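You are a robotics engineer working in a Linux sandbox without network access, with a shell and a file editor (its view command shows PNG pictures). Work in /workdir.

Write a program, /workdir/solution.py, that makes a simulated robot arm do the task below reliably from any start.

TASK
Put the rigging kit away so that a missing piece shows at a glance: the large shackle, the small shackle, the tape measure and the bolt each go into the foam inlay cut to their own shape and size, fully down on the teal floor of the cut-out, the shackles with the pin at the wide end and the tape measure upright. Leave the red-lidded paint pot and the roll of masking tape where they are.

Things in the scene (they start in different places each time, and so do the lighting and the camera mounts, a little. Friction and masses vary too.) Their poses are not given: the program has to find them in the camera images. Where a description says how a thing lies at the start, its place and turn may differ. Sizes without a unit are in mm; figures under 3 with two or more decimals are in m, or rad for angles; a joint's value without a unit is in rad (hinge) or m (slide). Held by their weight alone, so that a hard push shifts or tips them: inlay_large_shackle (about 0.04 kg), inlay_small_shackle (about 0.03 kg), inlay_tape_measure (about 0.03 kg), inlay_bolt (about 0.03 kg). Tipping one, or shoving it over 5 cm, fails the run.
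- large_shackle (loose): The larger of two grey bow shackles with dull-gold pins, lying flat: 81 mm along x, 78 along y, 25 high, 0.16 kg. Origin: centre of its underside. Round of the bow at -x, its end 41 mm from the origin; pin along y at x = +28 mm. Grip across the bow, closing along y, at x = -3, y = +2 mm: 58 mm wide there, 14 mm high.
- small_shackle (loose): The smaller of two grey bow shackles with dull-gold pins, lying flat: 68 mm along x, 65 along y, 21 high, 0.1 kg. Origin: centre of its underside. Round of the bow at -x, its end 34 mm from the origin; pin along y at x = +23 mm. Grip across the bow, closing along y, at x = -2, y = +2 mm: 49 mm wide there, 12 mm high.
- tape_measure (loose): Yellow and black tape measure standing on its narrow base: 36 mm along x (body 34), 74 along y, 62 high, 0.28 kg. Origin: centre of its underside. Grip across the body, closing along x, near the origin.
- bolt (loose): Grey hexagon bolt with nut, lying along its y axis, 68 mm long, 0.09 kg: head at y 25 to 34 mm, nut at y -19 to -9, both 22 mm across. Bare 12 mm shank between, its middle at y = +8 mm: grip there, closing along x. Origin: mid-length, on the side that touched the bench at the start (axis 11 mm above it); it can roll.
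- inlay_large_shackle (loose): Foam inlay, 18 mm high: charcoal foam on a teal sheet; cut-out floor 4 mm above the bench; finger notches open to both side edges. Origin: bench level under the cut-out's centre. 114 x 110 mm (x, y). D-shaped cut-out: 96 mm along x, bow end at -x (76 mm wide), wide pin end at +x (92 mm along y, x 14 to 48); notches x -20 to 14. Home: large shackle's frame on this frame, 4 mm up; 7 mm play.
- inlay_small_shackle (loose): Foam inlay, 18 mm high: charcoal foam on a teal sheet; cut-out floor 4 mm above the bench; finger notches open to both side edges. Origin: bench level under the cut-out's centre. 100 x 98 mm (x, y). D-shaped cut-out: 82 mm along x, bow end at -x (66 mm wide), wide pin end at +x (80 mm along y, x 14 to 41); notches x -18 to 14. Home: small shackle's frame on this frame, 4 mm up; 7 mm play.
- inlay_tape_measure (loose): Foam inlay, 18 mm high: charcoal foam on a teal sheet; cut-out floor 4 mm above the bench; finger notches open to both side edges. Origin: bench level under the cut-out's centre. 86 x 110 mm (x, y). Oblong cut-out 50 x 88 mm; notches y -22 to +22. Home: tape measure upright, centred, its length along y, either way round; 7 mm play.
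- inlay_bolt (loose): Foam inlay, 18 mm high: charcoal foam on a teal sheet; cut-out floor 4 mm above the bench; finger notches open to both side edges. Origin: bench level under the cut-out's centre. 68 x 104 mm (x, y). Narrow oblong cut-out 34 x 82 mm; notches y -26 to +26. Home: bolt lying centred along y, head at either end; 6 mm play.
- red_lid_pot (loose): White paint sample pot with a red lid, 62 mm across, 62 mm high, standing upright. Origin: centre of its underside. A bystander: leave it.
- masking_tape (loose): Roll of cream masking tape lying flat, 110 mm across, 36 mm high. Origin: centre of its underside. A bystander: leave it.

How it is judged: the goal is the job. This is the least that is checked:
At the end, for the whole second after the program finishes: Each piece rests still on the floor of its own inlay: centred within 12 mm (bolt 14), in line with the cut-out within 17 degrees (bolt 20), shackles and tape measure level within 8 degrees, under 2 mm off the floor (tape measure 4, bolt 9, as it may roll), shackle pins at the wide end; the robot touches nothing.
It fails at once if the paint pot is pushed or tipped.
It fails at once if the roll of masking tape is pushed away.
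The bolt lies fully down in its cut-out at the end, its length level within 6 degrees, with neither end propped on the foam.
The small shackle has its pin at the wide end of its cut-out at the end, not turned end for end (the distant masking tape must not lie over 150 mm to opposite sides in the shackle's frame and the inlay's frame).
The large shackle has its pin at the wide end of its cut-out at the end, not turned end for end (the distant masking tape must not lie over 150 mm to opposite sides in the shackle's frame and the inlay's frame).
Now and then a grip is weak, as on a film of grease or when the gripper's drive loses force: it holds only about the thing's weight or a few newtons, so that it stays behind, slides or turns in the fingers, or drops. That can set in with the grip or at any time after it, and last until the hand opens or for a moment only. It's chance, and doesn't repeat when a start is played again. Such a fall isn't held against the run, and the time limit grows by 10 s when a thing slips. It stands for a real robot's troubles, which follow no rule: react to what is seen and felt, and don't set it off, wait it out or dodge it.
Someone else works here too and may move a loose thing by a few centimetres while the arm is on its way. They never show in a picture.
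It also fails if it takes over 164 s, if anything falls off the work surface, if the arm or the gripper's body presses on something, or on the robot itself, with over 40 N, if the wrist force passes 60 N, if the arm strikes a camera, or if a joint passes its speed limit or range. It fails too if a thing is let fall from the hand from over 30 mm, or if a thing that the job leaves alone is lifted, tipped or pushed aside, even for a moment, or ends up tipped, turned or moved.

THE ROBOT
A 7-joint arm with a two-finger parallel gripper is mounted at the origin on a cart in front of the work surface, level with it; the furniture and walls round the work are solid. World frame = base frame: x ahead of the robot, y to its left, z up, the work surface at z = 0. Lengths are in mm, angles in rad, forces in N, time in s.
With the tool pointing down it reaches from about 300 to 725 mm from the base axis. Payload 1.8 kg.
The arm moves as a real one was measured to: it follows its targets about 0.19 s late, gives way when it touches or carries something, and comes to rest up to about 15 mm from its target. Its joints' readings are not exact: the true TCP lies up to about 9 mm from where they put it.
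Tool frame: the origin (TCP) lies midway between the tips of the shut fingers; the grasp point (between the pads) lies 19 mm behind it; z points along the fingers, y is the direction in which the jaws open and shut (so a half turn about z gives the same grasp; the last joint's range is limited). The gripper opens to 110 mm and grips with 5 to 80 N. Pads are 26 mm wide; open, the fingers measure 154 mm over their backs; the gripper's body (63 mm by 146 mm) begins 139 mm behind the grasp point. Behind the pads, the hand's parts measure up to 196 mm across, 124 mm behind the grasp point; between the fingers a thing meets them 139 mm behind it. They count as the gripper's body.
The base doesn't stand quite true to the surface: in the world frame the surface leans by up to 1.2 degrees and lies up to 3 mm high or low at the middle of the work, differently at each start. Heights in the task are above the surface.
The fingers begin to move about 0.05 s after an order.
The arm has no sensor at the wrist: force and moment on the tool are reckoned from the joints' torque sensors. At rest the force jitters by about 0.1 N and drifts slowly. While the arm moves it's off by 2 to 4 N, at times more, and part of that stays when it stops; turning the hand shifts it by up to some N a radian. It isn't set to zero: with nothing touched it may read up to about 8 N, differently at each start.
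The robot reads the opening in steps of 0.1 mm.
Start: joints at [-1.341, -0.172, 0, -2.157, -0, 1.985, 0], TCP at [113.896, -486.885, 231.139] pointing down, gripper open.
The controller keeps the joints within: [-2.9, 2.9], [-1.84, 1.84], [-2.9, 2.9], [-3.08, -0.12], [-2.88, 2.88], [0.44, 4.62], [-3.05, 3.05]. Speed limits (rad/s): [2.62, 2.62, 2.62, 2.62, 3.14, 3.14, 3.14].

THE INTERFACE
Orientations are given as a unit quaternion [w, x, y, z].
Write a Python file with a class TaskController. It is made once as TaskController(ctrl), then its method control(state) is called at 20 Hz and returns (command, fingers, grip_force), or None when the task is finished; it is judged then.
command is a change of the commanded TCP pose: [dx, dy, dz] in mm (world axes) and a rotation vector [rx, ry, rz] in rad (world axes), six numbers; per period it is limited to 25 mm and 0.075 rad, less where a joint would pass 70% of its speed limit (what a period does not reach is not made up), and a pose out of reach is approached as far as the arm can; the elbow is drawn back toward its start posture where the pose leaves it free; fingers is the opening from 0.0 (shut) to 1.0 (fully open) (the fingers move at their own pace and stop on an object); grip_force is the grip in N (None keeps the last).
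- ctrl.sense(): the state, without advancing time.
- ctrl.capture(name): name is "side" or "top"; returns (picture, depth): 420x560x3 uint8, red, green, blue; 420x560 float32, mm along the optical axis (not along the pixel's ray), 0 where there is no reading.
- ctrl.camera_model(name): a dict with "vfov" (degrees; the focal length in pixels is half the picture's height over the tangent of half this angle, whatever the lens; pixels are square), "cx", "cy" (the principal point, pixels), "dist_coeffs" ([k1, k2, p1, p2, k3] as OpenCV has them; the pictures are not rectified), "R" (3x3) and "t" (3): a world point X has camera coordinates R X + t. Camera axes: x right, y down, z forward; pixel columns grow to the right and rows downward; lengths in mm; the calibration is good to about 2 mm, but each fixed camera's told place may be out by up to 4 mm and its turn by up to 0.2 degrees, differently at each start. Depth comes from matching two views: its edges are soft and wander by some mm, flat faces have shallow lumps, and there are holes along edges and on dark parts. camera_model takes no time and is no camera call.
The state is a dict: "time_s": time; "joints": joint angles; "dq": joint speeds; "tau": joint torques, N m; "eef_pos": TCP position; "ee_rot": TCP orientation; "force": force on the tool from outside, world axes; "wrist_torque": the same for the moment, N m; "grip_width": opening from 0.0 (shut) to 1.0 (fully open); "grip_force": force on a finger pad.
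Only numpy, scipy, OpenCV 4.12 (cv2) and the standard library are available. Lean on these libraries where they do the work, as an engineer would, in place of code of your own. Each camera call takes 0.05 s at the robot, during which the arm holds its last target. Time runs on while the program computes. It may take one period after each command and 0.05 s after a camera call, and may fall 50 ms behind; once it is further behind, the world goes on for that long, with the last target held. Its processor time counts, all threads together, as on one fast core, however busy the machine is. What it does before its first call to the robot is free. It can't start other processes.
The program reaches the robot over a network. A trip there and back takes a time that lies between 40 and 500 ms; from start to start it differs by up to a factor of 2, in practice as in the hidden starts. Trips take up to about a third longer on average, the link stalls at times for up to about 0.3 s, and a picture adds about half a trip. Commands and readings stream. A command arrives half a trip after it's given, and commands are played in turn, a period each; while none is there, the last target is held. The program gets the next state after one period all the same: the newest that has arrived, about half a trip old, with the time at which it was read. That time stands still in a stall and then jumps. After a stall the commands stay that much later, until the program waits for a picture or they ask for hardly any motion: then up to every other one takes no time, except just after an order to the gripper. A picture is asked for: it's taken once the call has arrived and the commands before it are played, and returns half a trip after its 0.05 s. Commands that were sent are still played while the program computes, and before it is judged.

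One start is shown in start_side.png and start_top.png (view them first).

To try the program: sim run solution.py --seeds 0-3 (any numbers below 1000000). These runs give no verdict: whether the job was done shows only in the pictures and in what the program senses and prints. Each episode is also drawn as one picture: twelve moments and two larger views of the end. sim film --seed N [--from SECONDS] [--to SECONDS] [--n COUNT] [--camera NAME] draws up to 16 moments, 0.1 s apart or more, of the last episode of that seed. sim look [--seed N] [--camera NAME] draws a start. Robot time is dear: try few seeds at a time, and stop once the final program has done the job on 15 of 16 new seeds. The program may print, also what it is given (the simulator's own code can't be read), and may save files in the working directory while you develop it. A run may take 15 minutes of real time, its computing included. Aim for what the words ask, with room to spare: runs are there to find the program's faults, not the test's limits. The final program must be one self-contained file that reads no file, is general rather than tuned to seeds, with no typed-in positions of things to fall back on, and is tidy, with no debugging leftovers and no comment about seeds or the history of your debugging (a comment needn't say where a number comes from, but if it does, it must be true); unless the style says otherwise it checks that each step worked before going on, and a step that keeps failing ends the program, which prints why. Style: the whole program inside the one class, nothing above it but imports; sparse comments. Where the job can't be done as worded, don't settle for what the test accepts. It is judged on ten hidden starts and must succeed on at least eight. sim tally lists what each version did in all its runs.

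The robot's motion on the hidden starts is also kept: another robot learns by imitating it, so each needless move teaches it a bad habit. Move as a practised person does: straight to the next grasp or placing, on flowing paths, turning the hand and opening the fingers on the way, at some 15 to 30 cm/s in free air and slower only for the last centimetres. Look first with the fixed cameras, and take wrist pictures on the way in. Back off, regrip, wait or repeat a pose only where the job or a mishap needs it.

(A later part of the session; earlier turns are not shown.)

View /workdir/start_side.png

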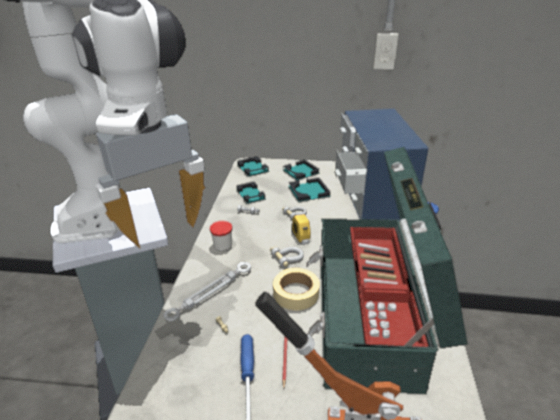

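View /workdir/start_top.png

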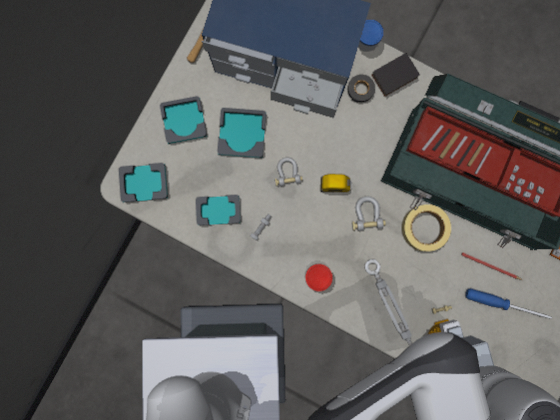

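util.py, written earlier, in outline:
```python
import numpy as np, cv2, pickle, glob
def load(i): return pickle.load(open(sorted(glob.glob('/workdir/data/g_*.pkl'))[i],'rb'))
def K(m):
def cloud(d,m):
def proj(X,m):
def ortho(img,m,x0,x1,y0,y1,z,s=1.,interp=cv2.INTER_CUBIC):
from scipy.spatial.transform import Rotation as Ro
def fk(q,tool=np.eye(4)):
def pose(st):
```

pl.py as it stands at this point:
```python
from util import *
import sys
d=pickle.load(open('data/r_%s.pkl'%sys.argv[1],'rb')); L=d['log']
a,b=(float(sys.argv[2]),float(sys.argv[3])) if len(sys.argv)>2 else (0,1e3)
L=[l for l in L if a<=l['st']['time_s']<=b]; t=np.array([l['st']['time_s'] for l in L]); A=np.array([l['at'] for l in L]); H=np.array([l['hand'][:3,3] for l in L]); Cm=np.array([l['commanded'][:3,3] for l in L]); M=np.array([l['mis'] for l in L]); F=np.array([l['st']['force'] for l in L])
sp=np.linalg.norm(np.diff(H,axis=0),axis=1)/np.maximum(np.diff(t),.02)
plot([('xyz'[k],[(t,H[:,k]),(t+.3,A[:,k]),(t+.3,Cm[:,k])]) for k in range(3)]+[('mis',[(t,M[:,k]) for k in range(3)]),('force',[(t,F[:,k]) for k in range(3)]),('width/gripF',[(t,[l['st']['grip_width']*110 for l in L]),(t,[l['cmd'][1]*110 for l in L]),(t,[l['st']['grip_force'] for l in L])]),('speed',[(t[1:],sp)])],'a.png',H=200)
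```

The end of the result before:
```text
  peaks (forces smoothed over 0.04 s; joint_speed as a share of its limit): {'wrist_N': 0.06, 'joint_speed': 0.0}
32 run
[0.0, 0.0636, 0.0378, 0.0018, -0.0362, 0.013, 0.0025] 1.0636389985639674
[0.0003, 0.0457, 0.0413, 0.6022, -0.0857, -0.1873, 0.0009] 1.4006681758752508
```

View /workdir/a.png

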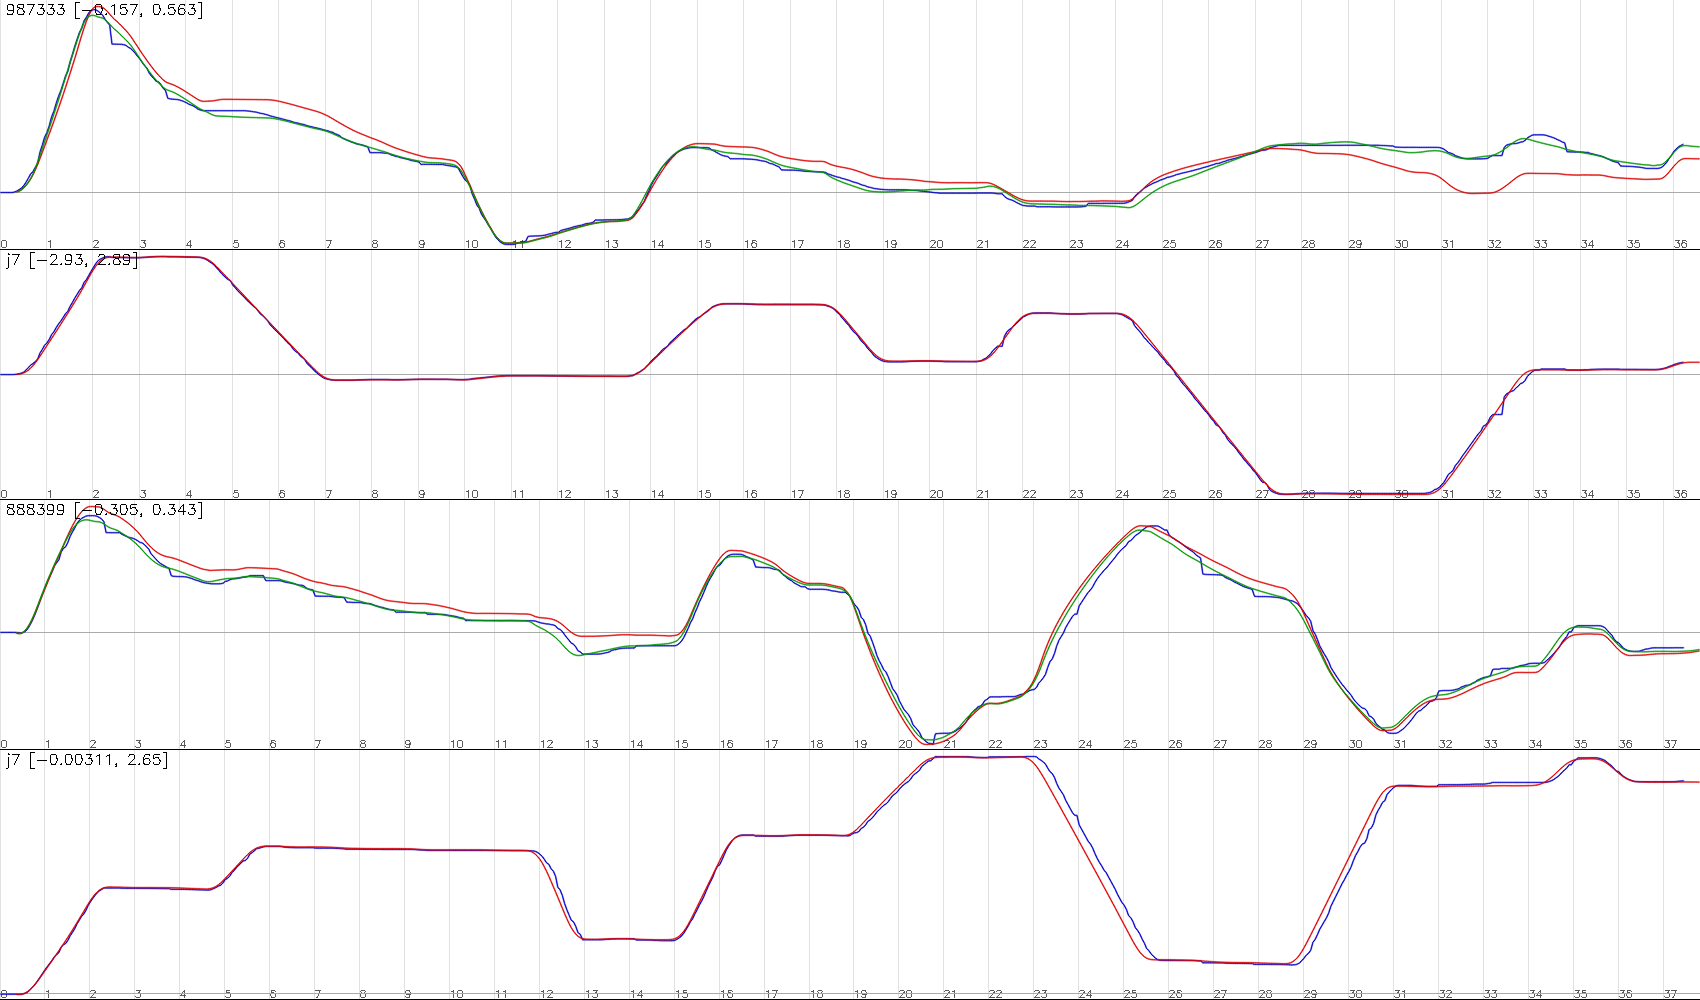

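```bash
cd /workdir; cat > ident4.py <<'E'
from util import *
import sys
from scipy.optimize import least_squares
tool=np.eye(4); tool[2,3]=348.3; dt=.0125
def jac(q,L):
    T=np.eye(4);T[2,3]=L;J=fk(q,T)[1];J[:3]/=1000;return J
segs=[]
for k in sys.argv[1:]:
    d=pickle.load(open('data/r_%s.pkl'%k,'rb')); L=d['log']; ev=d['ev']; starts=[]; i=-1; last=None
    for e in ev:
        if e[0]=='state': i+=1
        if e[0]=='sense':
            if starts and starts[-1][0]==i: starts.pop()
            starts.append((i,e[1]))
    starts.append((len(L),None))
    for (a,s0),(b,s1) in zip(starts,starts[1:]):
        if b-a<12 or s0['force'][2]>3 or (k=='888399' and s0['time_s']>37): continue
        S=[l['st'] for l in L[a+1:b]]+([s1] if s1 else []); t=np.array([s['time_s'] for s in S]); Q=np.array([s['joints'] for s in S])
        q=s0['joints']+L[a]['cj']-L[a]['mj']; C=[]
        for l in L[max(a-1,0):b]:
            Td=l['commanded']
            for it in range(3):
                T,J=fk(q,tool); J[:3]/=1000; e=np.r_[(Td[:3,3]-T[:3,3])/1000,Ro.from_matrix(Td[:3,:3]@T[:3,:3].T).as_rotvec()]; Ji=np.linalg.pinv(J); q=q+Ji@e
                if it==0: q=q-(np.eye(7)-Ji@J)[:,2]*.041*q[2]
            C.append(q)
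        if a==0: C=[C[0]]+C
        lag=t[:b-a-1]-.05*np.arange(1,b-a); base=np.median(lag[-len(lag)//2:]); tp=base+.05*np.arange(-1,b-a)
        hz=np.array([l['hand'][2,3] for l in L[a+1:b]]+[L[b-1]['at'][2]]*(s1 is not None)); w=np.ones(len(t)); endz=L[b-1]['at'][2]
        if endz<30: w[hz<endz+14]=0
        t0=s0['time_s']; segs.append(dict(t=t-t0,Q=Q,C=np.array(C),tp=tp-t0,q0=s0['joints'],v0=s0['dq'],w=w,load=np.array([L[a]['load']]+[l['load'] for l in L[a:b]])))
ns=len(segs); N=int(max(s['t'][-1] for s in segs)/dt)+3; tt=np.arange(N)*dt; print(ns,N)
for s in segs:
    Qi=np.array([np.interp(tt[::8],np.r_[0,s['t']],np.r_[s['q0'][j],s['Q'][:,j]]) for j in range(7)]).T
    s['JF']=np.repeat([jac(q,107) for q in Qi],8,0)[:N]; s['JT']=np.repeat([jac(q,348.3) for q in Qi],8,0)[:N]
JF=np.array([s['JF'] for s in segs]); JT=np.array([s['JT'] for s in segs]); A=np.einsum('snki,snkj->snij',JF[:,:,:3],JF[:,:,:3]); W=np.einsum('snki,snkj->snij',JF[:,:,3:],JF[:,:,3:])
names=dict(Kq=[20,20,30,15,25,17,12],Kx=[350,17],Dq=[3,4,4,4,3,1.5,1.5],Dx=[35,2.5],f=[.45,.6,.55,.46,.7,.66,.5],b=[0,.15,0,.3,0,.1,0],M=[4,.05],Mq=[.4,.4,.4,.3,.1,.1,.1])
x0=np.concatenate([np.array(v,float) for v in names.values()]); o=np.cumsum([0]+[len(v) for v in names.values()]); sl={k:slice(a,b) for k,a,b in zip(names,o,o[1:])}; npar=len(x0)
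def sim(X,DE):
    B=len(X); g=lambda k:X[:,sl[k]]; I=np.eye(7)
    C=np.array([[np.array([np.interp(tt,s['tp']+de[i],s['C'][:,j]) for j in range(7)]).T for i,s in enumerate(segs)] for de in DE[:2]]); C=C[[0,1]+[0]*(B-2)] if B>1 else C
    LD=np.array([np.interp(tt,s['tp']+DE[0][i]+.15,s['load']) for i,s in enumerate(segs)])
    q=np.tile([s['q0'] for s in segs],(B,1,1)); v=np.tile([s['v0'] for s in segs],(B,1,1)); out=[]; f=g('f')[:,None]
    mat=lambda a,b,n:(g(a)[:,None]*I)[:,None]+g(b)[:,0,None,None,None]*A[:,n]+g(b)[:,1,None,None,None]*W[:,n]
    for n in range(N):
        if n%8==0: Km,Dm,Mm=mat('Kq','Kx',n),mat('Dq','Dx',n),mat('Mq','M',n); H=Mm/dt+Dm+Km*dt
        r=(Km@(C[:,:,n]-q)[...,None]+Mm@v[...,None]/dt)[...,0]+g('b')[:,None]-LD[:,n,None]*JT[:,n,2]
        for it in range(4):
            for j in range(7):
                u=r[...,j]-(H[...,j,:]*v).sum(-1)+H[...,j,j]*v[...,j]; v[...,j]=(u-np.clip(u,-f[...,j],f[...,j]))/H[...,j,j]
        q=q+v*dt; out.append(q)
    out=np.array(out); R=[]
    for i,s in enumerate(segs):
        k=(s['t']/dt).astype(int).clip(1); w=(s['t']/dt-k)[:,None,None]; e=out[k-1,:,i]*(1-w)+out[k,:,i]*w-s['Q'][:,None]
        sp=np.linalg.norm(np.gradient(s['Q'],axis=0),axis=1)
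        R.append((np.einsum('nij,nbj->bni',JT[i,k],e)*np.array([1000]*3+[200]*3)*(s['w']/(1+sp/.02))[:,None]).reshape(B,-1))
    return R
sc=np.where(x0==0,.1,np.abs(x0)); x=x0.copy(); de=np.full(ns,.3)
for it in range(22):
    h=sc*.02; R=sim(np.vstack([x,x,x+np.diag(h)]),[de,de+.004]); r=np.concatenate([a[0] for a in R]); Jx=np.hstack([(a[2:]-a[0])/h[:,None] for a in R]).T
    Jd=np.zeros((len(r),ns)); p=0
    for i,a in enumerate(R): Jd[p:p+a.shape[1],i]=(a[1]-a[0])/.004; p+=a.shape[1]
    J=np.c_[Jx*(it>2),Jd]; w=1/np.sqrt(1+(r/.7)**2); P=np.r_[(8/sc)**2,np.ones(ns)]
    dx=np.linalg.solve(J.T*w@J+np.diag(P)*1.5,-(J.T@(w*r))-P*np.r_[x-x0,de-.3]); x=x+dx[:npar]; de=de+dx[npar:]
    for k in('M','Mq','Dq','Kq'): x[sl[k]]=np.maximum(x[sl[k]],.2*x0[sl[k]])
    if it%5==0 or it==21: print(it,np.abs(r).reshape(-1,6).mean(0))
for k in names: print(k,x[sl[k]].round(3).tolist())
print(de.round(2))
for a,s in zip(R,segs): print(a[0].reshape(-1,6)[np.nonzero(s['w'])[0][-1]].round(1),end='')
E
time OMP_NUM_THREADS=1 python3 ident4.py 987333 888399 &
cat > off2.py <<'E'
from util import *
import time, solution, sys
cv2.setNumThreads(1)
class C:
    def __init__(s,d): s.d=d
    def camera_model(s,n): return s.d[n+'_m']
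    def capture(s,n): return s.d[n][0]
    def sense(s): return s.d['state']
class T(solution.TaskController):
    def find(s,th,v):
        r=super().find(th,v); f=s.fit(th,[v],th.T) if r else None; s.sc.append('%.2f'%f.score if r else 'XX'); return r
ims=[]; P=[]
for fn in sorted(glob.glob('data/[gh]_*')):
    d=pickle.load(open(fn,'rb')); c=T(C(d)); c.sc=[]; c.state=d['state']; c.start_arm(); c.survey()
    v=c.capture('side'); vis=[c.fit(p,[v],p.T) for p in c.pieces]
    print(fn[-10:-4],' '.join(c.sc),'|',' '.join('%.2f/%.1f'%(f.score,f.visible) for f in vis),'| crowd',[round(c.crowding(p,*c.grasp_for(p,0))) for p in c.pieces],[round(c.yaw_choices(p)[0][2],2).item() for p in c.pieces[1:3]])
    im=d['top'][0][0][...,::-1].copy(); P.append([(t.name,t.T) for t in c.things])
    for th in c.things:
        uv=c.project(c.cameras['top'],c.apply(th.T,th.points)); cv2.polylines(im,[cv2.convexHull(np.int32(uv*16))],True,(0,0,255),1,cv2.LINE_AA,4)
    ims.append(im[70:330,100:440])
cv2.imwrite('b.png',np.vstack([np.hstack(ims[k:k+5]) for k in range(0,40,5)]))
for k,n in enumerate(P[0]):
    X=np.array([[*p[k][1][:2,3],c.wrap(c.yaw_of(p[k][1]),np.pi)] for p in P]); print(n[0],X.min(0),X.max(0))
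E
OMP_NUM_THREADS=1 python3 off2.py > o2.txt; wait; echo; cat o2.txt
```

View /workdir/b.png

```text
32 462
0 [1.338 1.872 1.606 0.219 0.261 1.591]
5 [0.583 0.62  0.646 0.158 0.197 0.28 ]
10 [0.576 0.618 0.621 0.154 0.192 0.28 ]
15 [0.575 0.617 0.619 0.153 0.192 0.28 ]
20 [0.575 0.617 0.619 0.153 0.192 0.28 ]
21 [0.576 0.617 0.618 0.153 0.192 0.28 ]
Kq [20.068, 15.025, 34.923, 17.764, 25.334, 16.822, 11.989]
Kx [329.348, 17.09]
Dq [3.293, 4.09, 4.571, 3.978, 2.482, 1.682, 1.686]
Dx [37.317, 2.71]
f [0.5, 0.9, 0.524, 0.647, 0.734, 0.644, 0.422]
b [0.029, 0.142, 0.026, 0.311, 0.008, 0.101, 0.005]
M [4.456, 0.051]
Mq [0.296, 0.542, 0.358, 0.251, 0.099, 0.092, 0.087]
[0.28 0.29 0.3  0.26 0.29 0.27 0.3  0.28 0.3  0.27 0.27 0.28 0.29 0.28 0.29 0.28 0.28 0.33 0.44 0.35 0.4  0.25 0.38 0.06 0.35 0.35 0.35 0.32 0.43 0.33 0.56 0.36]
[ 0.2 -0.4 -0.  -0.   0.   0. ][ 0.2 -0.9  0.4 -0.  -0.1 -0.2][-0.4 -0.4  0.4 -0.   0.   0. ][-0.6 -0.1  0.2  0.2 -0.  -0.1][-0.3 -0.5  0.7 -0.1 -0.1  0.1][-1.  -0.4 -0.9  0.   0.1 -0.1][ 1.3  1.1 -0.5  0.4 -0.3  0.4][ 0.6  0.8  0.2  0.1 -0.1  0. ][-0.8  0.2  0.7  0.2 -0.  -0.4][-0.3 -0.6  0.2  0.2  0.   0. ][-0.1  0.2  0.6  0.1 -0.2  0.4][ 0.5  0.7  0.  -0.2 -0.1  0.1][ 0.2 -2.   0.8  0.2 -0.1  0.5][-0.7 -4.3  0.4 -1.3  0.5  0.4][-0.5  0.2  0.3  0.  -0.   0. ][-0.8 -0.1 -0.7  0.2  0.1  0.1][ 0.5  1.2  0.4  0.5 -0.7  0.5][ 0.  -0.3  0.1 -0.  -0.  -0. ][ 0.4 -0.7  0.6 -0.  -0.1 -0.2][ 0.3  0.1 -0.3  0.3 -0.2  0.1][ 0.2  0.2 -1.1  0.2  0.1 -0.1][ 0.4 -0.1 -0.6 -0.  -0.2 -0. ][ 0.4  0.1 -0.   0.1  0.1 -0.1][ 0.2 -0.1 -0.8 -0.  -0.1 -0. ][ 0.3  0.  -0.   0.1  0.1 -0.1][-1.1 -0.5 -0.   0.1 -0.  -0.2][ 0.4  0.2  0.4 -0.1 -0.2  0.1][-0.1  0.3  0.2  0.1 -0.1 -0. ][-0.1 -0.4  0.3 -0.1 -0.1 -0.1][ 0.2 -1.1 -0.  -0.2  0.1 -0. ][-0.2  0.1 -0.   0.  -0.   0. ][-0.1  0.4  0.5  0.1  0.1  0.1]
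991010 0.79 0.83 0.68 0.69 0.89 0.89 0.93 0.90 0.92 | 0.72/1.0 0.83/1.0 0.00/0.0 0.86/1.0 | crowd [0, 0, 0, 0] [0.0, 0.0]
601287 0.87 0.89 0.91 0.82 0.91 0.86 0.91 0.94 0.94 | 0.78/1.0 0.83/1.0 0.78/0.9 0.95/1.0 | crowd [0, 0, 11, 0] [0.0, 0.0]
763361 0.82 0.87 0.93 0.85 0.89 0.80 0.94 0.94 0.92 | 0.80/1.0 0.88/0.8 0.89/0.7 0.94/1.0 | crowd [0, 0, 0, 0] [0.13, 0.0]
928448 0.85 0.87 0.82 0.79 0.88 0.85 0.90 0.94 0.96 | 0.78/1.0 0.85/1.0 0.89/1.0 0.92/1.0 | crowd [0, 0, 0, 5] [0.0, 0.0]
072059 0.87 0.89 0.91 0.80 0.88 0.83 0.91 0.93 0.88 | 0.67/1.0 0.75/0.6 0.79/0.8 0.60/0.7 | crowd [0, 0, 0, 0] [0.0, 0.07]
480757 0.68 0.73 0.77 0.72 0.75 0.71 0.90 0.87 0.96 | 0.84/1.0 0.90/0.7 0.87/1.0 0.96/1.0 | crowd [0, 0, 0, 0] [0.0, 0.0]
742077 0.87 0.87 0.87 0.85 0.90 0.87 0.93 0.92 0.92 | 0.73/1.0 0.30/0.8 0.29/1.0 0.03/1.0 | crowd [0, 0, 0, 0] [0.05, 0.0]
871526 0.88 0.91 0.86 0.85 0.89 0.81 0.91 0.94 0.95 | 0.75/1.0 0.15/1.0 0.19/1.0 -0.37/0.9 | crowd [0, 0, 0, 0] [0.04, 0.0]
709757 0.89 0.90 0.87 0.86 0.91 0.80 0.90 0.91 0.93 | 0.61/1.0 0.30/1.0 0.23/1.0 -0.07/1.0 | crowd [0, 0, 0, 0] [0.0, 0.0]
095578 0.76 0.86 0.84 0.79 0.93 0.87 0.93 0.91 0.95 | 0.64/1.0 0.36/1.0 0.25/1.0 -0.13/0.7 | crowd [0, 0, 0, 0] [0.0, 0.0]
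142975 0.79 0.84 0.82 0.78 0.88 0.87 0.94 0.90 0.96 | 0.68/1.0 0.71/0.8 0.50/1.0 0.72/0.5 | crowd [0, 0, 0, 0] [0.05, 0.0]
438012 0.82 0.85 0.77 0.77 0.74 0.78 0.94 0.95 0.95 | 0.63/1.0 0.62/1.0 0.68/0.8 0.15/1.0 | crowd [0, 0, 0, 0] [0.0, 0.0]
281816 0.82 0.82 0.85 0.80 0.92 0.82 0.92 0.91 0.94 | 0.75/1.0 0.40/0.5 0.35/1.0 0.14/1.0 | crowd [0, 9, 0, 0] [0.0, 0.0]
087259 0.82 0.92 0.83 0.74 0.71 0.84 0.90 0.89 0.94 | 0.83/1.0 0.86/1.0 0.86/1.0 0.93/1.0 | crowd [0, 0, 0, 0] [0.0, 0.0]
980886 0.68 0.73 0.73 0.66 0.54 0.81 0.93 0.90 0.96 | 0.82/1.0 0.58/1.0 0.55/1.0 0.37/1.0 | crowd [0, 0, 0, 0] [0.0, 0.0]
741053 0.66 0.75 0.73 0.62 0.66 0.67 0.89 0.87 0.95 | 0.78/1.0 0.77/0.4 0.87/1.0 0.96/1.0 | crowd [0, 0, 0, 0] [0.0, 0.0]
874009 0.83 0.93 0.92 0.78 0.92 0.83 0.88 0.94 0.94 | 0.77/1.0 0.88/1.0 0.00/0.0 0.95/1.0 | crowd [0, 0, 0, 0] [0.0, 0.0]
450719 0.72 0.75 0.73 0.70 0.75 0.80 0.87 0.75 0.87 | 0.80/1.0 0.89/0.8 0.86/1.0 0.93/1.0 | crowd [0, 0, 0, 0] [0.1, 0.0]
394385 0.80 0.76 0.71 0.70 0.86 0.82 0.92 0.89 0.91 | 0.81/1.0 0.89/1.0 0.86/1.0 0.79/1.0 | crowd [0, 0, 0, 0] [0.0, 0.0]
605911 0.88 0.92 0.86 0.86 0.83 0.88 0.93 0.95 0.93 | 0.77/1.0 0.84/1.0 0.00/0.0 0.95/1.0 | crowd [0, 0, 21, 0] [0.0, 0.0]
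863817 0.91 0.87 0.85 0.85 0.47 0.84 0.93 0.60 0.81 | 0.86/1.0 0.90/1.0 0.90/1.0 0.93/1.0 | crowd [0, 0, 0, 0] [0.0, 0.0]
445160 0.66 0.71 0.64 0.70 0.84 0.76 0.89 0.86 0.93 | 0.79/1.0 0.50/1.0 0.45/1.0 0.30/1.0 | crowd [0, 0, 11, 0] [0.0, 0.0]
049840 0.86 0.88 0.87 0.86 0.88 0.83 0.92 0.92 0.82 | 0.51/1.0 0.69/1.0 0.67/0.9 -0.45/1.0 | crowd [0, 0, 0, 0] [0.0, 0.0]
183892 0.83 0.92 0.86 0.80 0.88 0.80 0.92 0.90 0.92 | 0.76/1.0 0.90/1.0 0.88/1.0 0.72/0.5 | crowd [0, 0, 0, 11] [0.0, 0.09]
988005 0.83 0.88 0.85 0.82 0.89 0.55 0.91 0.91 0.95 | 0.80/1.0 0.53/0.7 0.68/0.5 0.33/1.0 | crowd [0, 0, 0, 0] [0.0, 0.0]
992966 0.73 0.87 0.74 0.73 0.65 0.70 0.91 0.87 0.89 | 0.72/1.0 0.74/0.8 0.75/1.0 0.59/1.0 | crowd [0, 0, 0, 0] [0.0, 0.0]
107572 0.83 0.82 0.86 0.78 0.63 0.71 0.87 0.87 0.96 | 0.78/1.0 0.89/1.0 0.92/1.0 0.93/1.0 | crowd [0, 0, 0, 0] [0.0, 0.0]
667688 0.85 0.92 0.80 0.79 0.90 0.85 0.93 0.90 0.91 | 0.81/1.0 0.90/1.0 0.85/1.0 0.00/0.0 | crowd [0, 0, 0, 0] [0.0, 0.0]
090309 0.85 0.86 0.85 0.79 0.89 0.80 0.94 0.93 0.94 | 0.81/1.0 0.91/1.0 0.81/0.3 0.94/1.0 | crowd [0, 0, 0, 0] [0.0, 0.0]
984810 0.79 0.94 0.84 0.87 0.89 0.86 0.94 0.94 0.95 | 0.67/1.0 0.91/1.0 0.81/1.0 0.97/0.9 | crowd [0, 0, 0, 0] [0.0, 0.0]
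148932 0.77 0.84 0.81 0.76 0.87 0.79 0.93 0.94 0.93 | 0.83/1.0 0.89/1.0 0.85/0.6 0.90/1.0 | crowd [0, 0, 0, 0] [0.0, 0.0]
903038 0.85 0.89 0.72 0.76 0.93 0.83 0.90 0.93 0.94 | 0.74/1.0 0.76/1.0 0.79/0.9 0.81/1.0 | crowd [0, 0, 0, 0] [0.0, 0.0]
317320 0.84 0.78 0.84 0.73 0.91 0.87 0.93 0.93 0.92 | 0.78/1.0 0.42/1.0 -0.10/0.5 -0.05/1.0 | crowd [0, 0, 0, 0] [0.0, 0.0]
711517 0.77 0.78 0.77 0.74 0.90 0.88 0.91 0.92 0.94 | 0.66/1.0 0.81/1.0 0.85/1.0 0.97/1.0 | crowd [0, 0, 0, 0] [0.0, 0.0]
887873 0.72 0.69 0.67 0.63 0.70 0.70 0.93 0.89 0.97 | 0.60/1.0 0.72/1.0 0.75/1.0 0.00/0.0 | crowd [0, 0, 0, 0] [0.0, 0.0]
466496 0.75 0.70 0.71 0.61 0.70 0.66 0.88 0.89 0.97 | 0.74/1.0 0.85/1.0 0.66/0.6 0.00/0.0 | crowd [0, 0, 15, 0] [0.0, 0.13]
804807 0.82 0.90 0.86 0.83 0.78 0.79 0.94 0.95 0.95 | 0.70/1.0 0.84/1.0 0.76/0.7 0.83/0.8 | crowd [0, 0, 0, 0] [0.0, 0.0]
049192 0.84 0.88 0.85 0.87 0.89 0.84 0.93 0.93 0.93 | 0.70/1.0 0.89/1.0 0.00/0.0 0.80/1.0 | crowd [0, 0, 151, 0] [0.03, 0.0]
511415 0.79 0.82 0.85 0.78 0.76 0.73 0.93 0.92 0.93 | 0.78/1.0 0.35/0.8 0.13/1.0 -0.19/1.0 | crowd [0, 0, 0, 0] [0.04, 0.0]
041748 0.81 0.91 0.90 0.85 0.82 0.84 0.92 0.95 0.93 | 0.63/1.0 0.77/1.0 0.00/0.0 0.74/1.0 | crowd [0, 0, 9, 0] [0.0, 0.13]
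tape measure inlay [ 419.88  -177.358   -0.205] [713.826 177.138   0.201]
large shackle inlay [ 413.097 -114.116   -0.198] [707.583 125.617   0.181]
small shackle inlay [ 423.395 -114.485   -0.208] [714.437 164.168   0.198]
bolt inlay [ 405.775 -153.84    -0.202] [705.185 162.899   0.212]
paint pot [ 220.741 -348.083   -0.08 ] [ 314.485 -263.027    0.168]
tape measure [ 372.442 -328.679   -0.227] [ 536.864 -174.008    0.975]
large shackle [ 362.138 -371.415   -0.821] [ 614.439 -123.804    0.712]
small shackle [ 319.443 -427.44    -0.92 ] [ 624.199 -139.692    0.618]
bolt [ 297.252 -414.945   -0.511] [604.26  -45.204   0.987]

real	0m41.002s
user	0m38.064s
sys	0m2.849s
```

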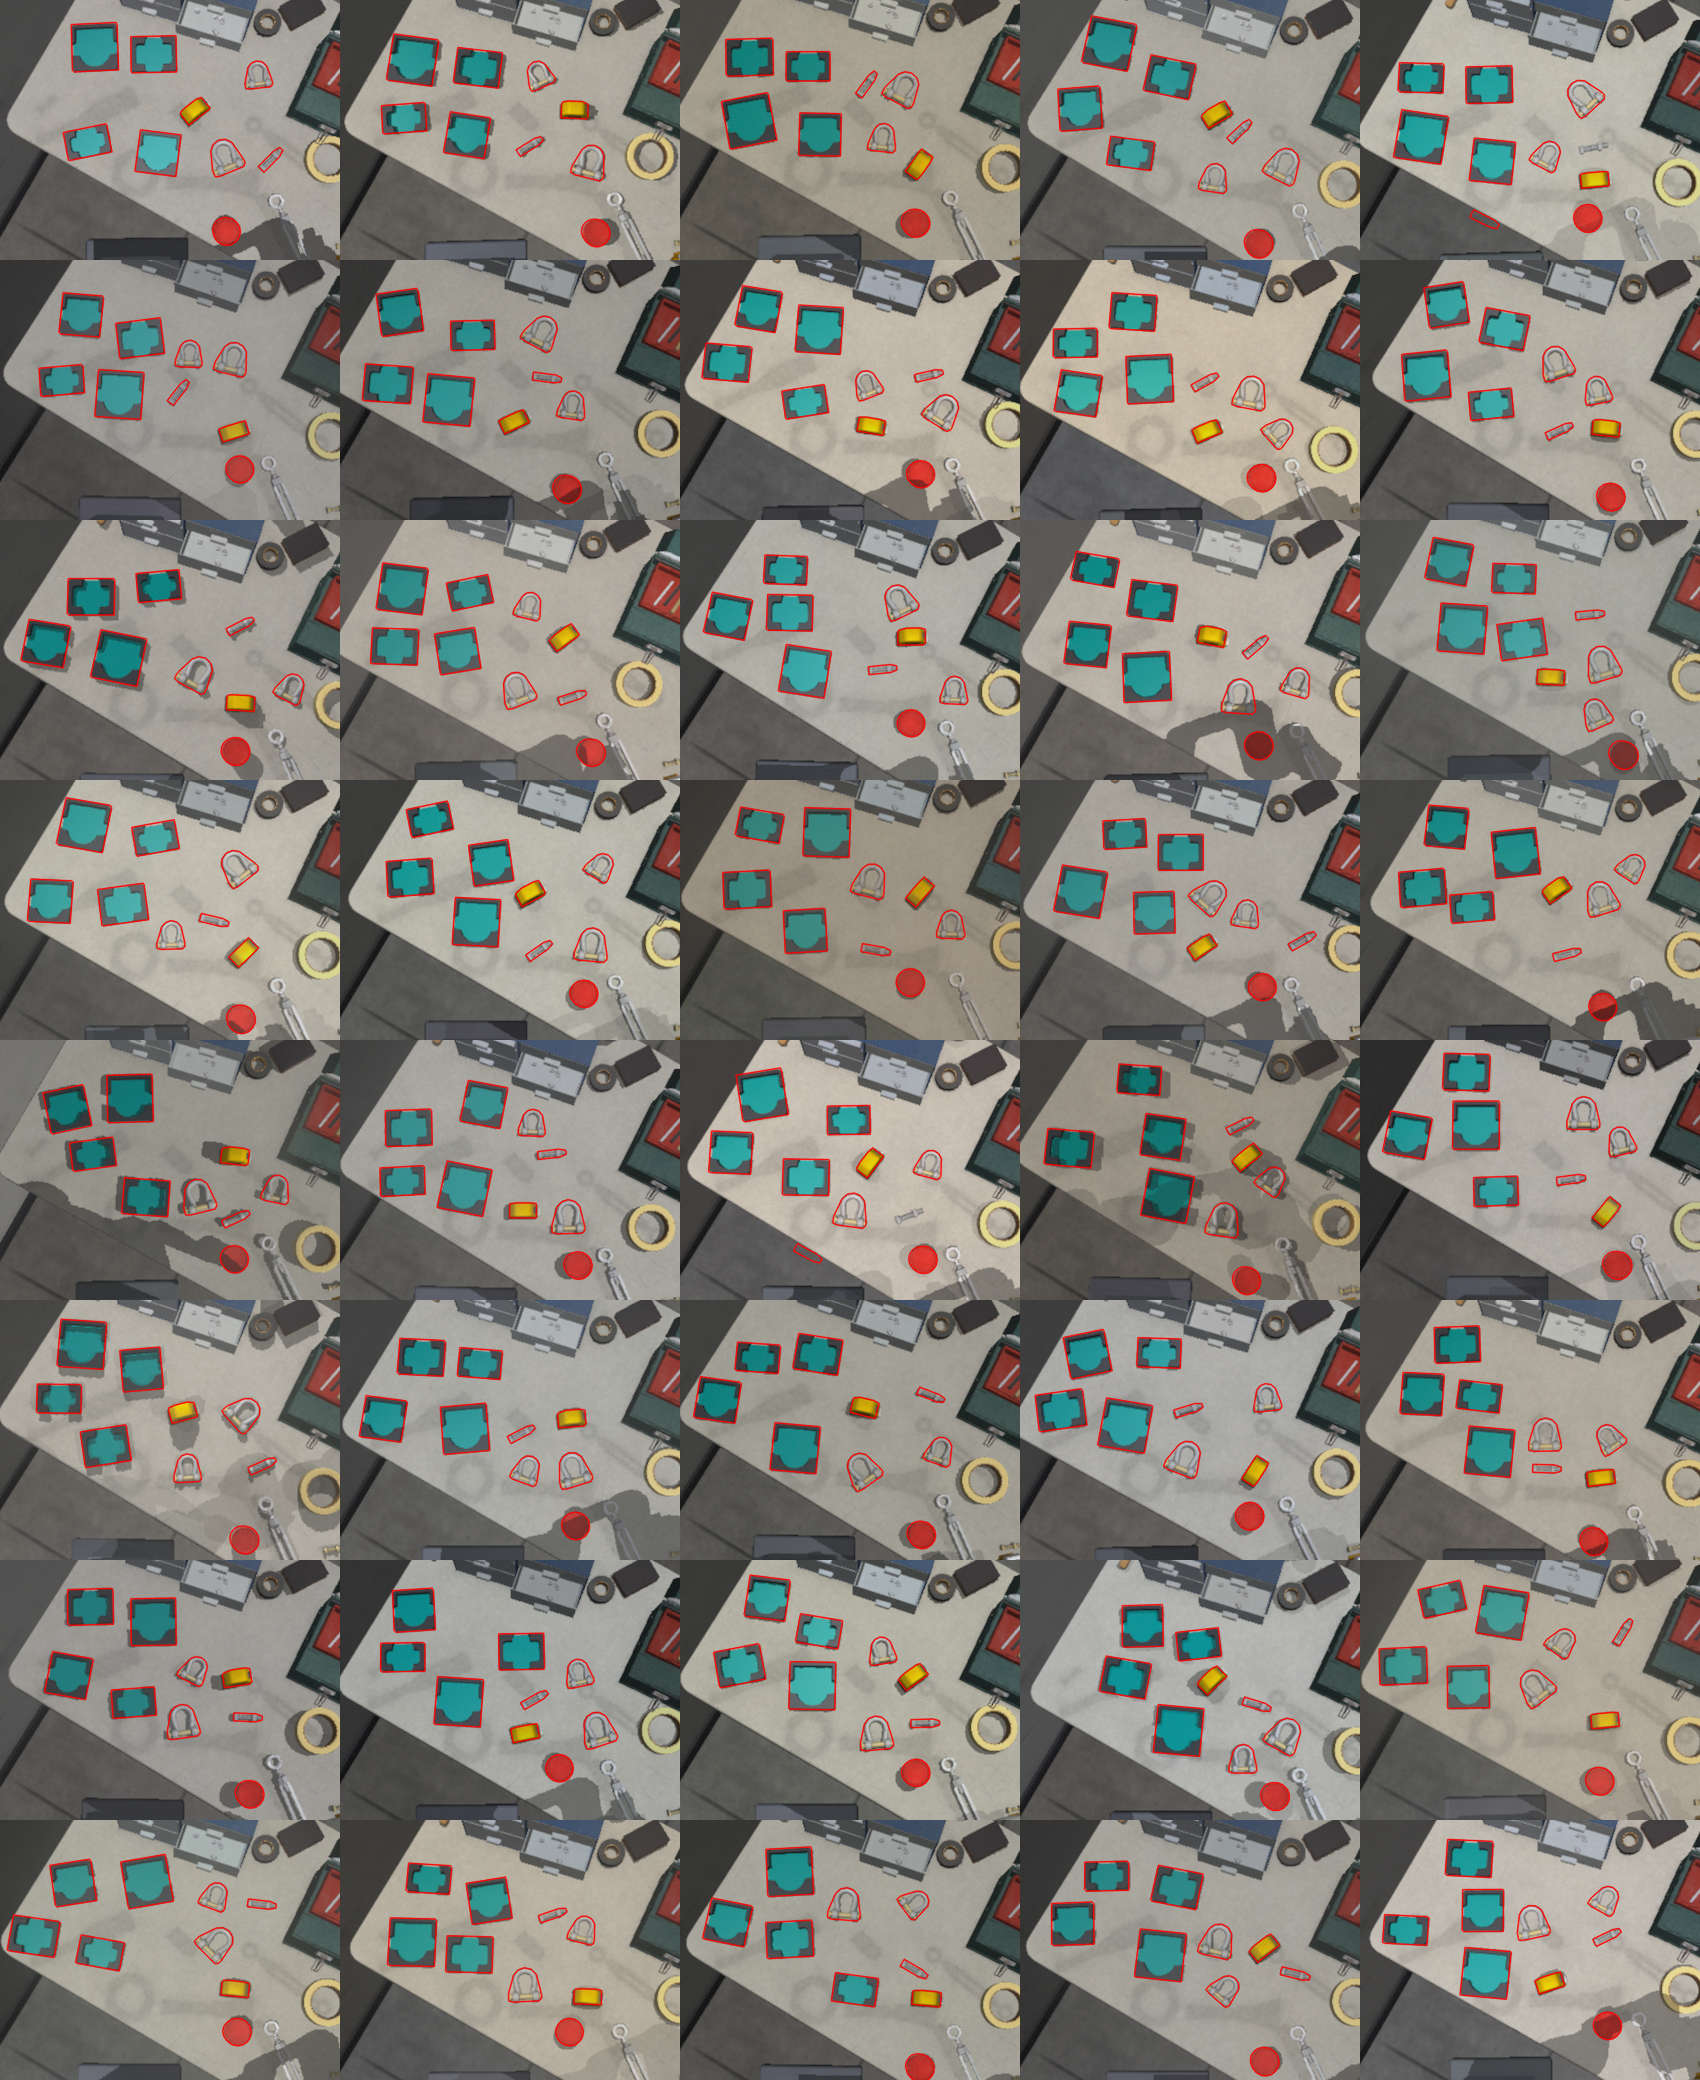

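```bash
cd /workdir; python3 - <<'E'
from util import *
T=[]
for fn in sorted(glob.glob('data/[gh]_*')):
    d=pickle.load(open(fn,'rb')); b={}
    for c in('top','side'):
        X=cloud(d[c][0][1],d[c+'_m']); ok=(abs(X[...,2])<15)&(X[...,0]>250)&(np.hypot(X[...,0],X[...,1])<780); b[c]=np.median(d[c][0][0][ok],0)
    r=b['side']/b['top']; print(fn[-10:-4],b['top'],b['side'],r/r[1])
    if fn[-10:-4] in('742077','871526','049840','317320','980886','445160'):
        im=d['side'][0][0][150:290,195:345]; L=np.log(im/b['side']+.04); ch=np.clip(128+(L[...,2]-(L[...,0]+L[...,1])/2)*700,0,255).astype(np.uint8)
        T.append(cv2.resize(np.hstack([im[...,::-1],np.dstack([ch]*3)]),None,fx=2.8,fy=2.8,interpolation=cv2.INTER_CUBIC))
cv2.imwrite('a.png',np.vstack([np.hstack(T[k:k+2]) for k in(0,2,4)]))
E
```

View /workdir/a.png

```text
991010 [169. 166. 159.] [214. 210. 200.] [1.001 1.    0.994]
601287 [172. 168. 156.] [221. 220. 210.] [0.981 1.    1.028]
763361 [163. 157. 141.] [204. 196. 181.] [1.003 1.    1.028]
928448 [167. 163. 154.] [208. 205. 196.] [0.99  1.    1.012]
072059 [186. 183. 171.] [207. 202. 190.] [1.008 1.    1.007]
480757 [156. 153. 148.] [201. 198. 193.] [0.996 1.    1.008]
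742077 [155. 152. 145.] [236. 235. 228.] [0.985 1.    1.017]
871526 [189. 180. 166.] [239. 233. 222.] [0.977 1.    1.033]
709757 [195. 184. 165.] [232. 225. 207.] [0.973 1.    1.026]
095578 [175. 171. 161.] [235. 233. 225.] [0.986 1.    1.026]
142975 [164. 160. 152.] [184. 180. 172.] [0.997 1.    1.006]
438012 [175. 168. 158.] [189. 183. 168.] [0.991 1.    0.976]
281816 [174. 171. 163.] [235. 234. 227.] [0.987 1.    1.018]
087259 [182. 175. 164.] [180. 174. 164.] [0.995 1.    1.006]
980886 [163. 162. 154.] [226. 224. 218.] [1.003 1.    1.024]
741053 [187. 183. 171.] [203. 200. 188.] [0.993 1.    1.006]
874009 [183. 180. 168.] [219. 214. 201.] [1.007 1.    1.006]
450719 [153. 144. 129.] [192. 181. 164.] [0.998 1.    1.011]
394385 [166. 162. 153.] [178. 175. 166.] [0.993 1.    1.004]
605911 [168. 164. 152.] [224. 219. 207.] [0.998 1.    1.02 ]
863817 [146. 143. 135.] [161. 159. 151.] [0.992 1.    1.006]
445160 [166. 164. 157.] [227. 226. 219.] [0.992 1.    1.012]
049840 [195. 187. 175.] [210. 203. 190.] [0.992 1.    1.   ]
183892 [147. 140. 128.] [177. 169. 153.] [0.997 1.    0.99 ]
988005 [175. 171. 163.] [227. 225. 219.] [0.986 1.    1.021]
992966 [164. 160. 151.] [168. 163. 153.] [1.006 1.    0.995]
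107572 [168. 168. 162.] [205. 203. 194.] [1.01  1.    0.991]
667688 [158. 156. 146.] [210. 208. 199.] [0.997 1.    1.022]
090309 [170. 169. 165.] [203. 204. 199.] [0.989 1.    0.999]
984810 [171. 164. 152.] [199. 194. 182.] [0.984 1.    1.012]
148932 [154. 152. 147.] [164. 163. 157.] [0.993 1.    0.996]
903038 [165. 166. 162.] [214. 216. 207.] [0.997 1.    0.982]
317320 [176. 174. 162.] [235. 232. 222.] [1.001 1.    1.028]
711517 [175. 176. 172.] [168. 171. 166.] [0.988 1.    0.993]
887873 [173. 166. 152.] [196. 189. 177.] [0.995 1.    1.023]
466496 [171. 167. 156.] [225. 220. 206.] [0.999 1.    1.002]
804807 [179. 172. 157.] [206. 200. 187.] [0.99  1.    1.024]
049192 [164. 162. 151.] [213. 208. 199.] [1.012 1.    1.026]
511415 [164. 161. 153.] [238. 235. 227.] [0.994 1.    1.016]
041748 [189. 184. 175.] [208. 204. 192.] [0.993 1.    0.99 ]
```

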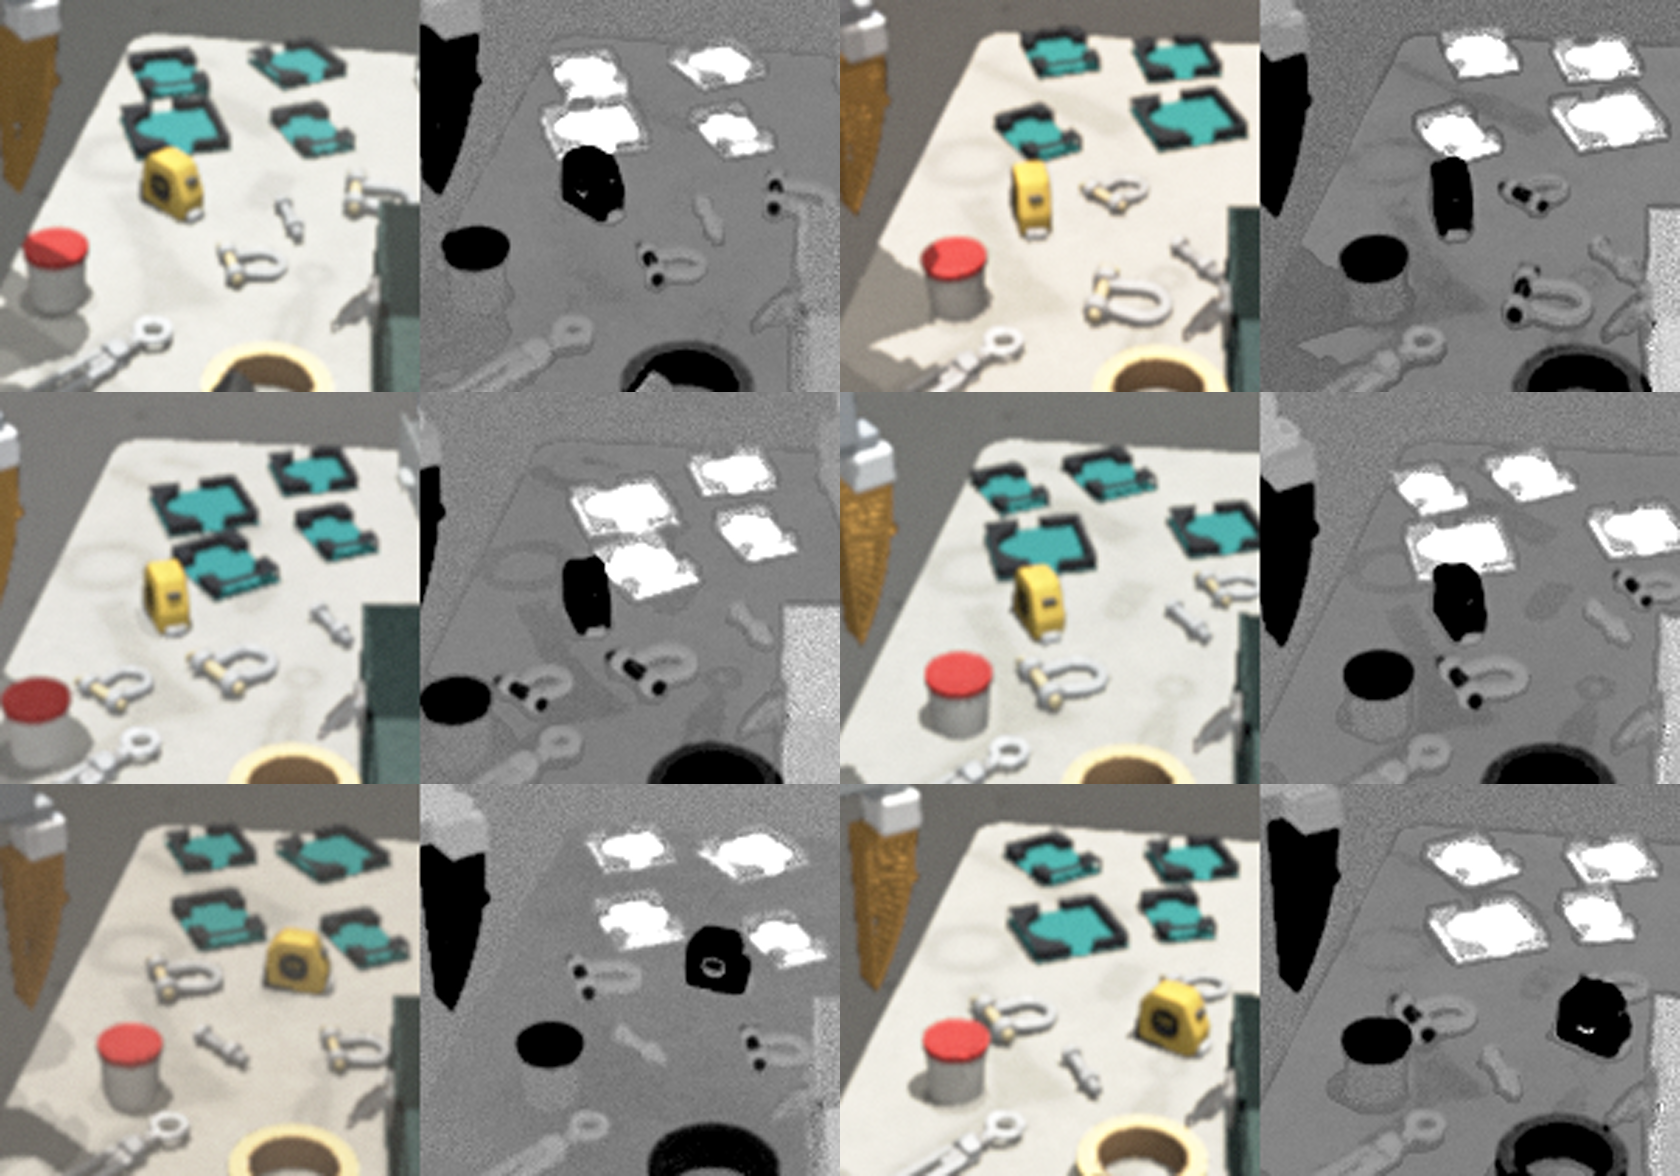

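```bash
cd /workdir; python3 - <<'E'
from util import *
D=[]
for fn in sorted(glob.glob('data/[gh]_*')):
    d=pickle.load(open(fn,'rb')); c='side'; X=cloud(d[c][0][1],d[c+'_m']); im=d[c][0][0].astype(np.float32)
    ok=(abs(X[...,2])<15)&(X[...,0]>50)&(np.hypot(X[...,0],X[...,1])<780)&(d[c][0][1]>0); g=im[...,1]; ok&=cv2.morphologyEx(g,cv2.MORPH_GRADIENT,np.ones((5,5)))<14
    p=im[ok]; b=np.median(p,0); sh=p[(p[:,1]<b[1]*.72)&(p[:,1]>b[1]*.3)&(abs(p[:,0]/p[:,1]-b[0]/b[1])<.1)]; lit=p[abs(p[:,1]-b[1])<3]
    if len(sh)>300: D.append((lit.mean(0),sh.mean(0)))
L=np.array([d[0] for d in D]); S=np.array([d[1] for d in D]); o=np.argsort(L[:,1])
for i in o: print(L[i].round(0),S[i].round(0),round(np.log(L[i,0]/L[i,2])/np.log(S[i,0]/S[i,2]),2))
for name,inv in (('tanh',np.arctanh),('exp',lambda u:-np.log(1-u)),('rat',lambda u:u/(1-u))):
  for k in (160,170,180,190,200,210,220):
    f=lambda y:np.where(y>k,k+(255-k)*inv(np.clip((y-k)/(255-k),0,.99)),y); a,b=f(L),f(S); e=np.log(a[:,0]/a[:,2])-np.log(b[:,0]/b[:,2]); print(name,k,e.mean().round(4),np.sqrt((e**2).mean()).round(4))
E
```

```text
[163. 160. 153.] [86. 86. 82.] 1.32
[172. 174. 170.] [117. 120. 119.] -1.0
[179. 176. 167.] [103. 103. 100.] 2.17
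[185. 179. 168.] [106. 104.  99.] 1.42
[194. 182. 165.] [118. 111. 102.] 1.14
[187. 183. 175.] [126. 123. 119.] 1.22
[189. 183. 169.] [120. 117. 109.] 1.09
[189. 183. 173.] [112. 109. 104.] 1.17
[200. 192. 181.] [106. 103.  98.] 1.3
[203. 194. 176.] [126. 121. 111.] 1.14
[200. 195. 183.] [122. 120. 113.] 1.17
[202. 199. 194.] [112. 111. 110.] 2.72
[207. 199. 184.] [128. 124. 116.] 1.27
[210. 205. 193.] [118. 116. 110.] 1.22
[212. 205. 192.] [106. 104.  99.] 1.46
[209. 205. 194.] [115. 114. 110.] 1.55
[209. 206. 197.] [108. 107. 103.] 1.25
[205. 206. 201.] [112. 113. 112.] 4.52
[214. 206. 193.] [129. 125. 118.] 1.13
[210. 208. 199.] [119. 119. 116.] 1.78
[214. 209. 201.] [124. 122. 117.] 1.13
[213. 209. 197.] [138. 136. 128.] 1.03
[216. 211. 201.] [104. 103.  99.] 1.45
[215. 213. 204.] [124. 124. 119.] 1.09
[219. 215. 202.] [102. 100.  95.] 1.28
[217. 219. 210.] [117. 118. 114.] 1.46
[224. 219. 208.] [113. 110. 106.] 1.21
[226. 222. 209.] [116. 113. 107.] 1.04
[223. 222. 214.] [109. 108. 104.] 0.81
[227. 225. 219.] [133. 132. 129.] 0.94
[228. 226. 220.] [100. 100.  97.] 1.22
[234. 227. 210.] [141. 135. 125.] 0.84
[229. 228. 221.] [122. 122. 118.] 1.3
[236. 233. 224.] [110. 109. 104.] 0.87
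[240. 233. 223.] [135. 130. 122.] 0.77
[235. 234. 228.] [128. 127. 123.] 0.82
[237. 234. 227.] [120. 119. 115.] 0.91
[235. 235. 228.] [121. 122. 119.] 1.78
[238. 235. 227.] [133. 130. 124.] 0.64
tanh 160 0.0336 0.0358
tanh 170 0.0286 0.0306
tanh 180 0.0239 0.0256
tanh 190 0.0197 0.0214
tanh 200 0.0161 0.0184
tanh 210 0.0134 0.0171
tanh 220 0.0115 0.0171
exp 160 0.0679 0.0738
exp 170 0.0581 0.0638
exp 180 0.0478 0.0531
exp 190 0.0377 0.0422
exp 200 0.0282 0.0315
exp 210 0.0204 0.0227
exp 220 0.0149 0.0178
rat 160 0.179 0.2139
rat 170 0.1496 0.1848
rat 180 0.1187 0.153
rat 190 0.0885 0.1192
rat 200 0.0603 0.0849
rat 210 0.0377 0.0528
rat 220 0.0219 0.0273
```

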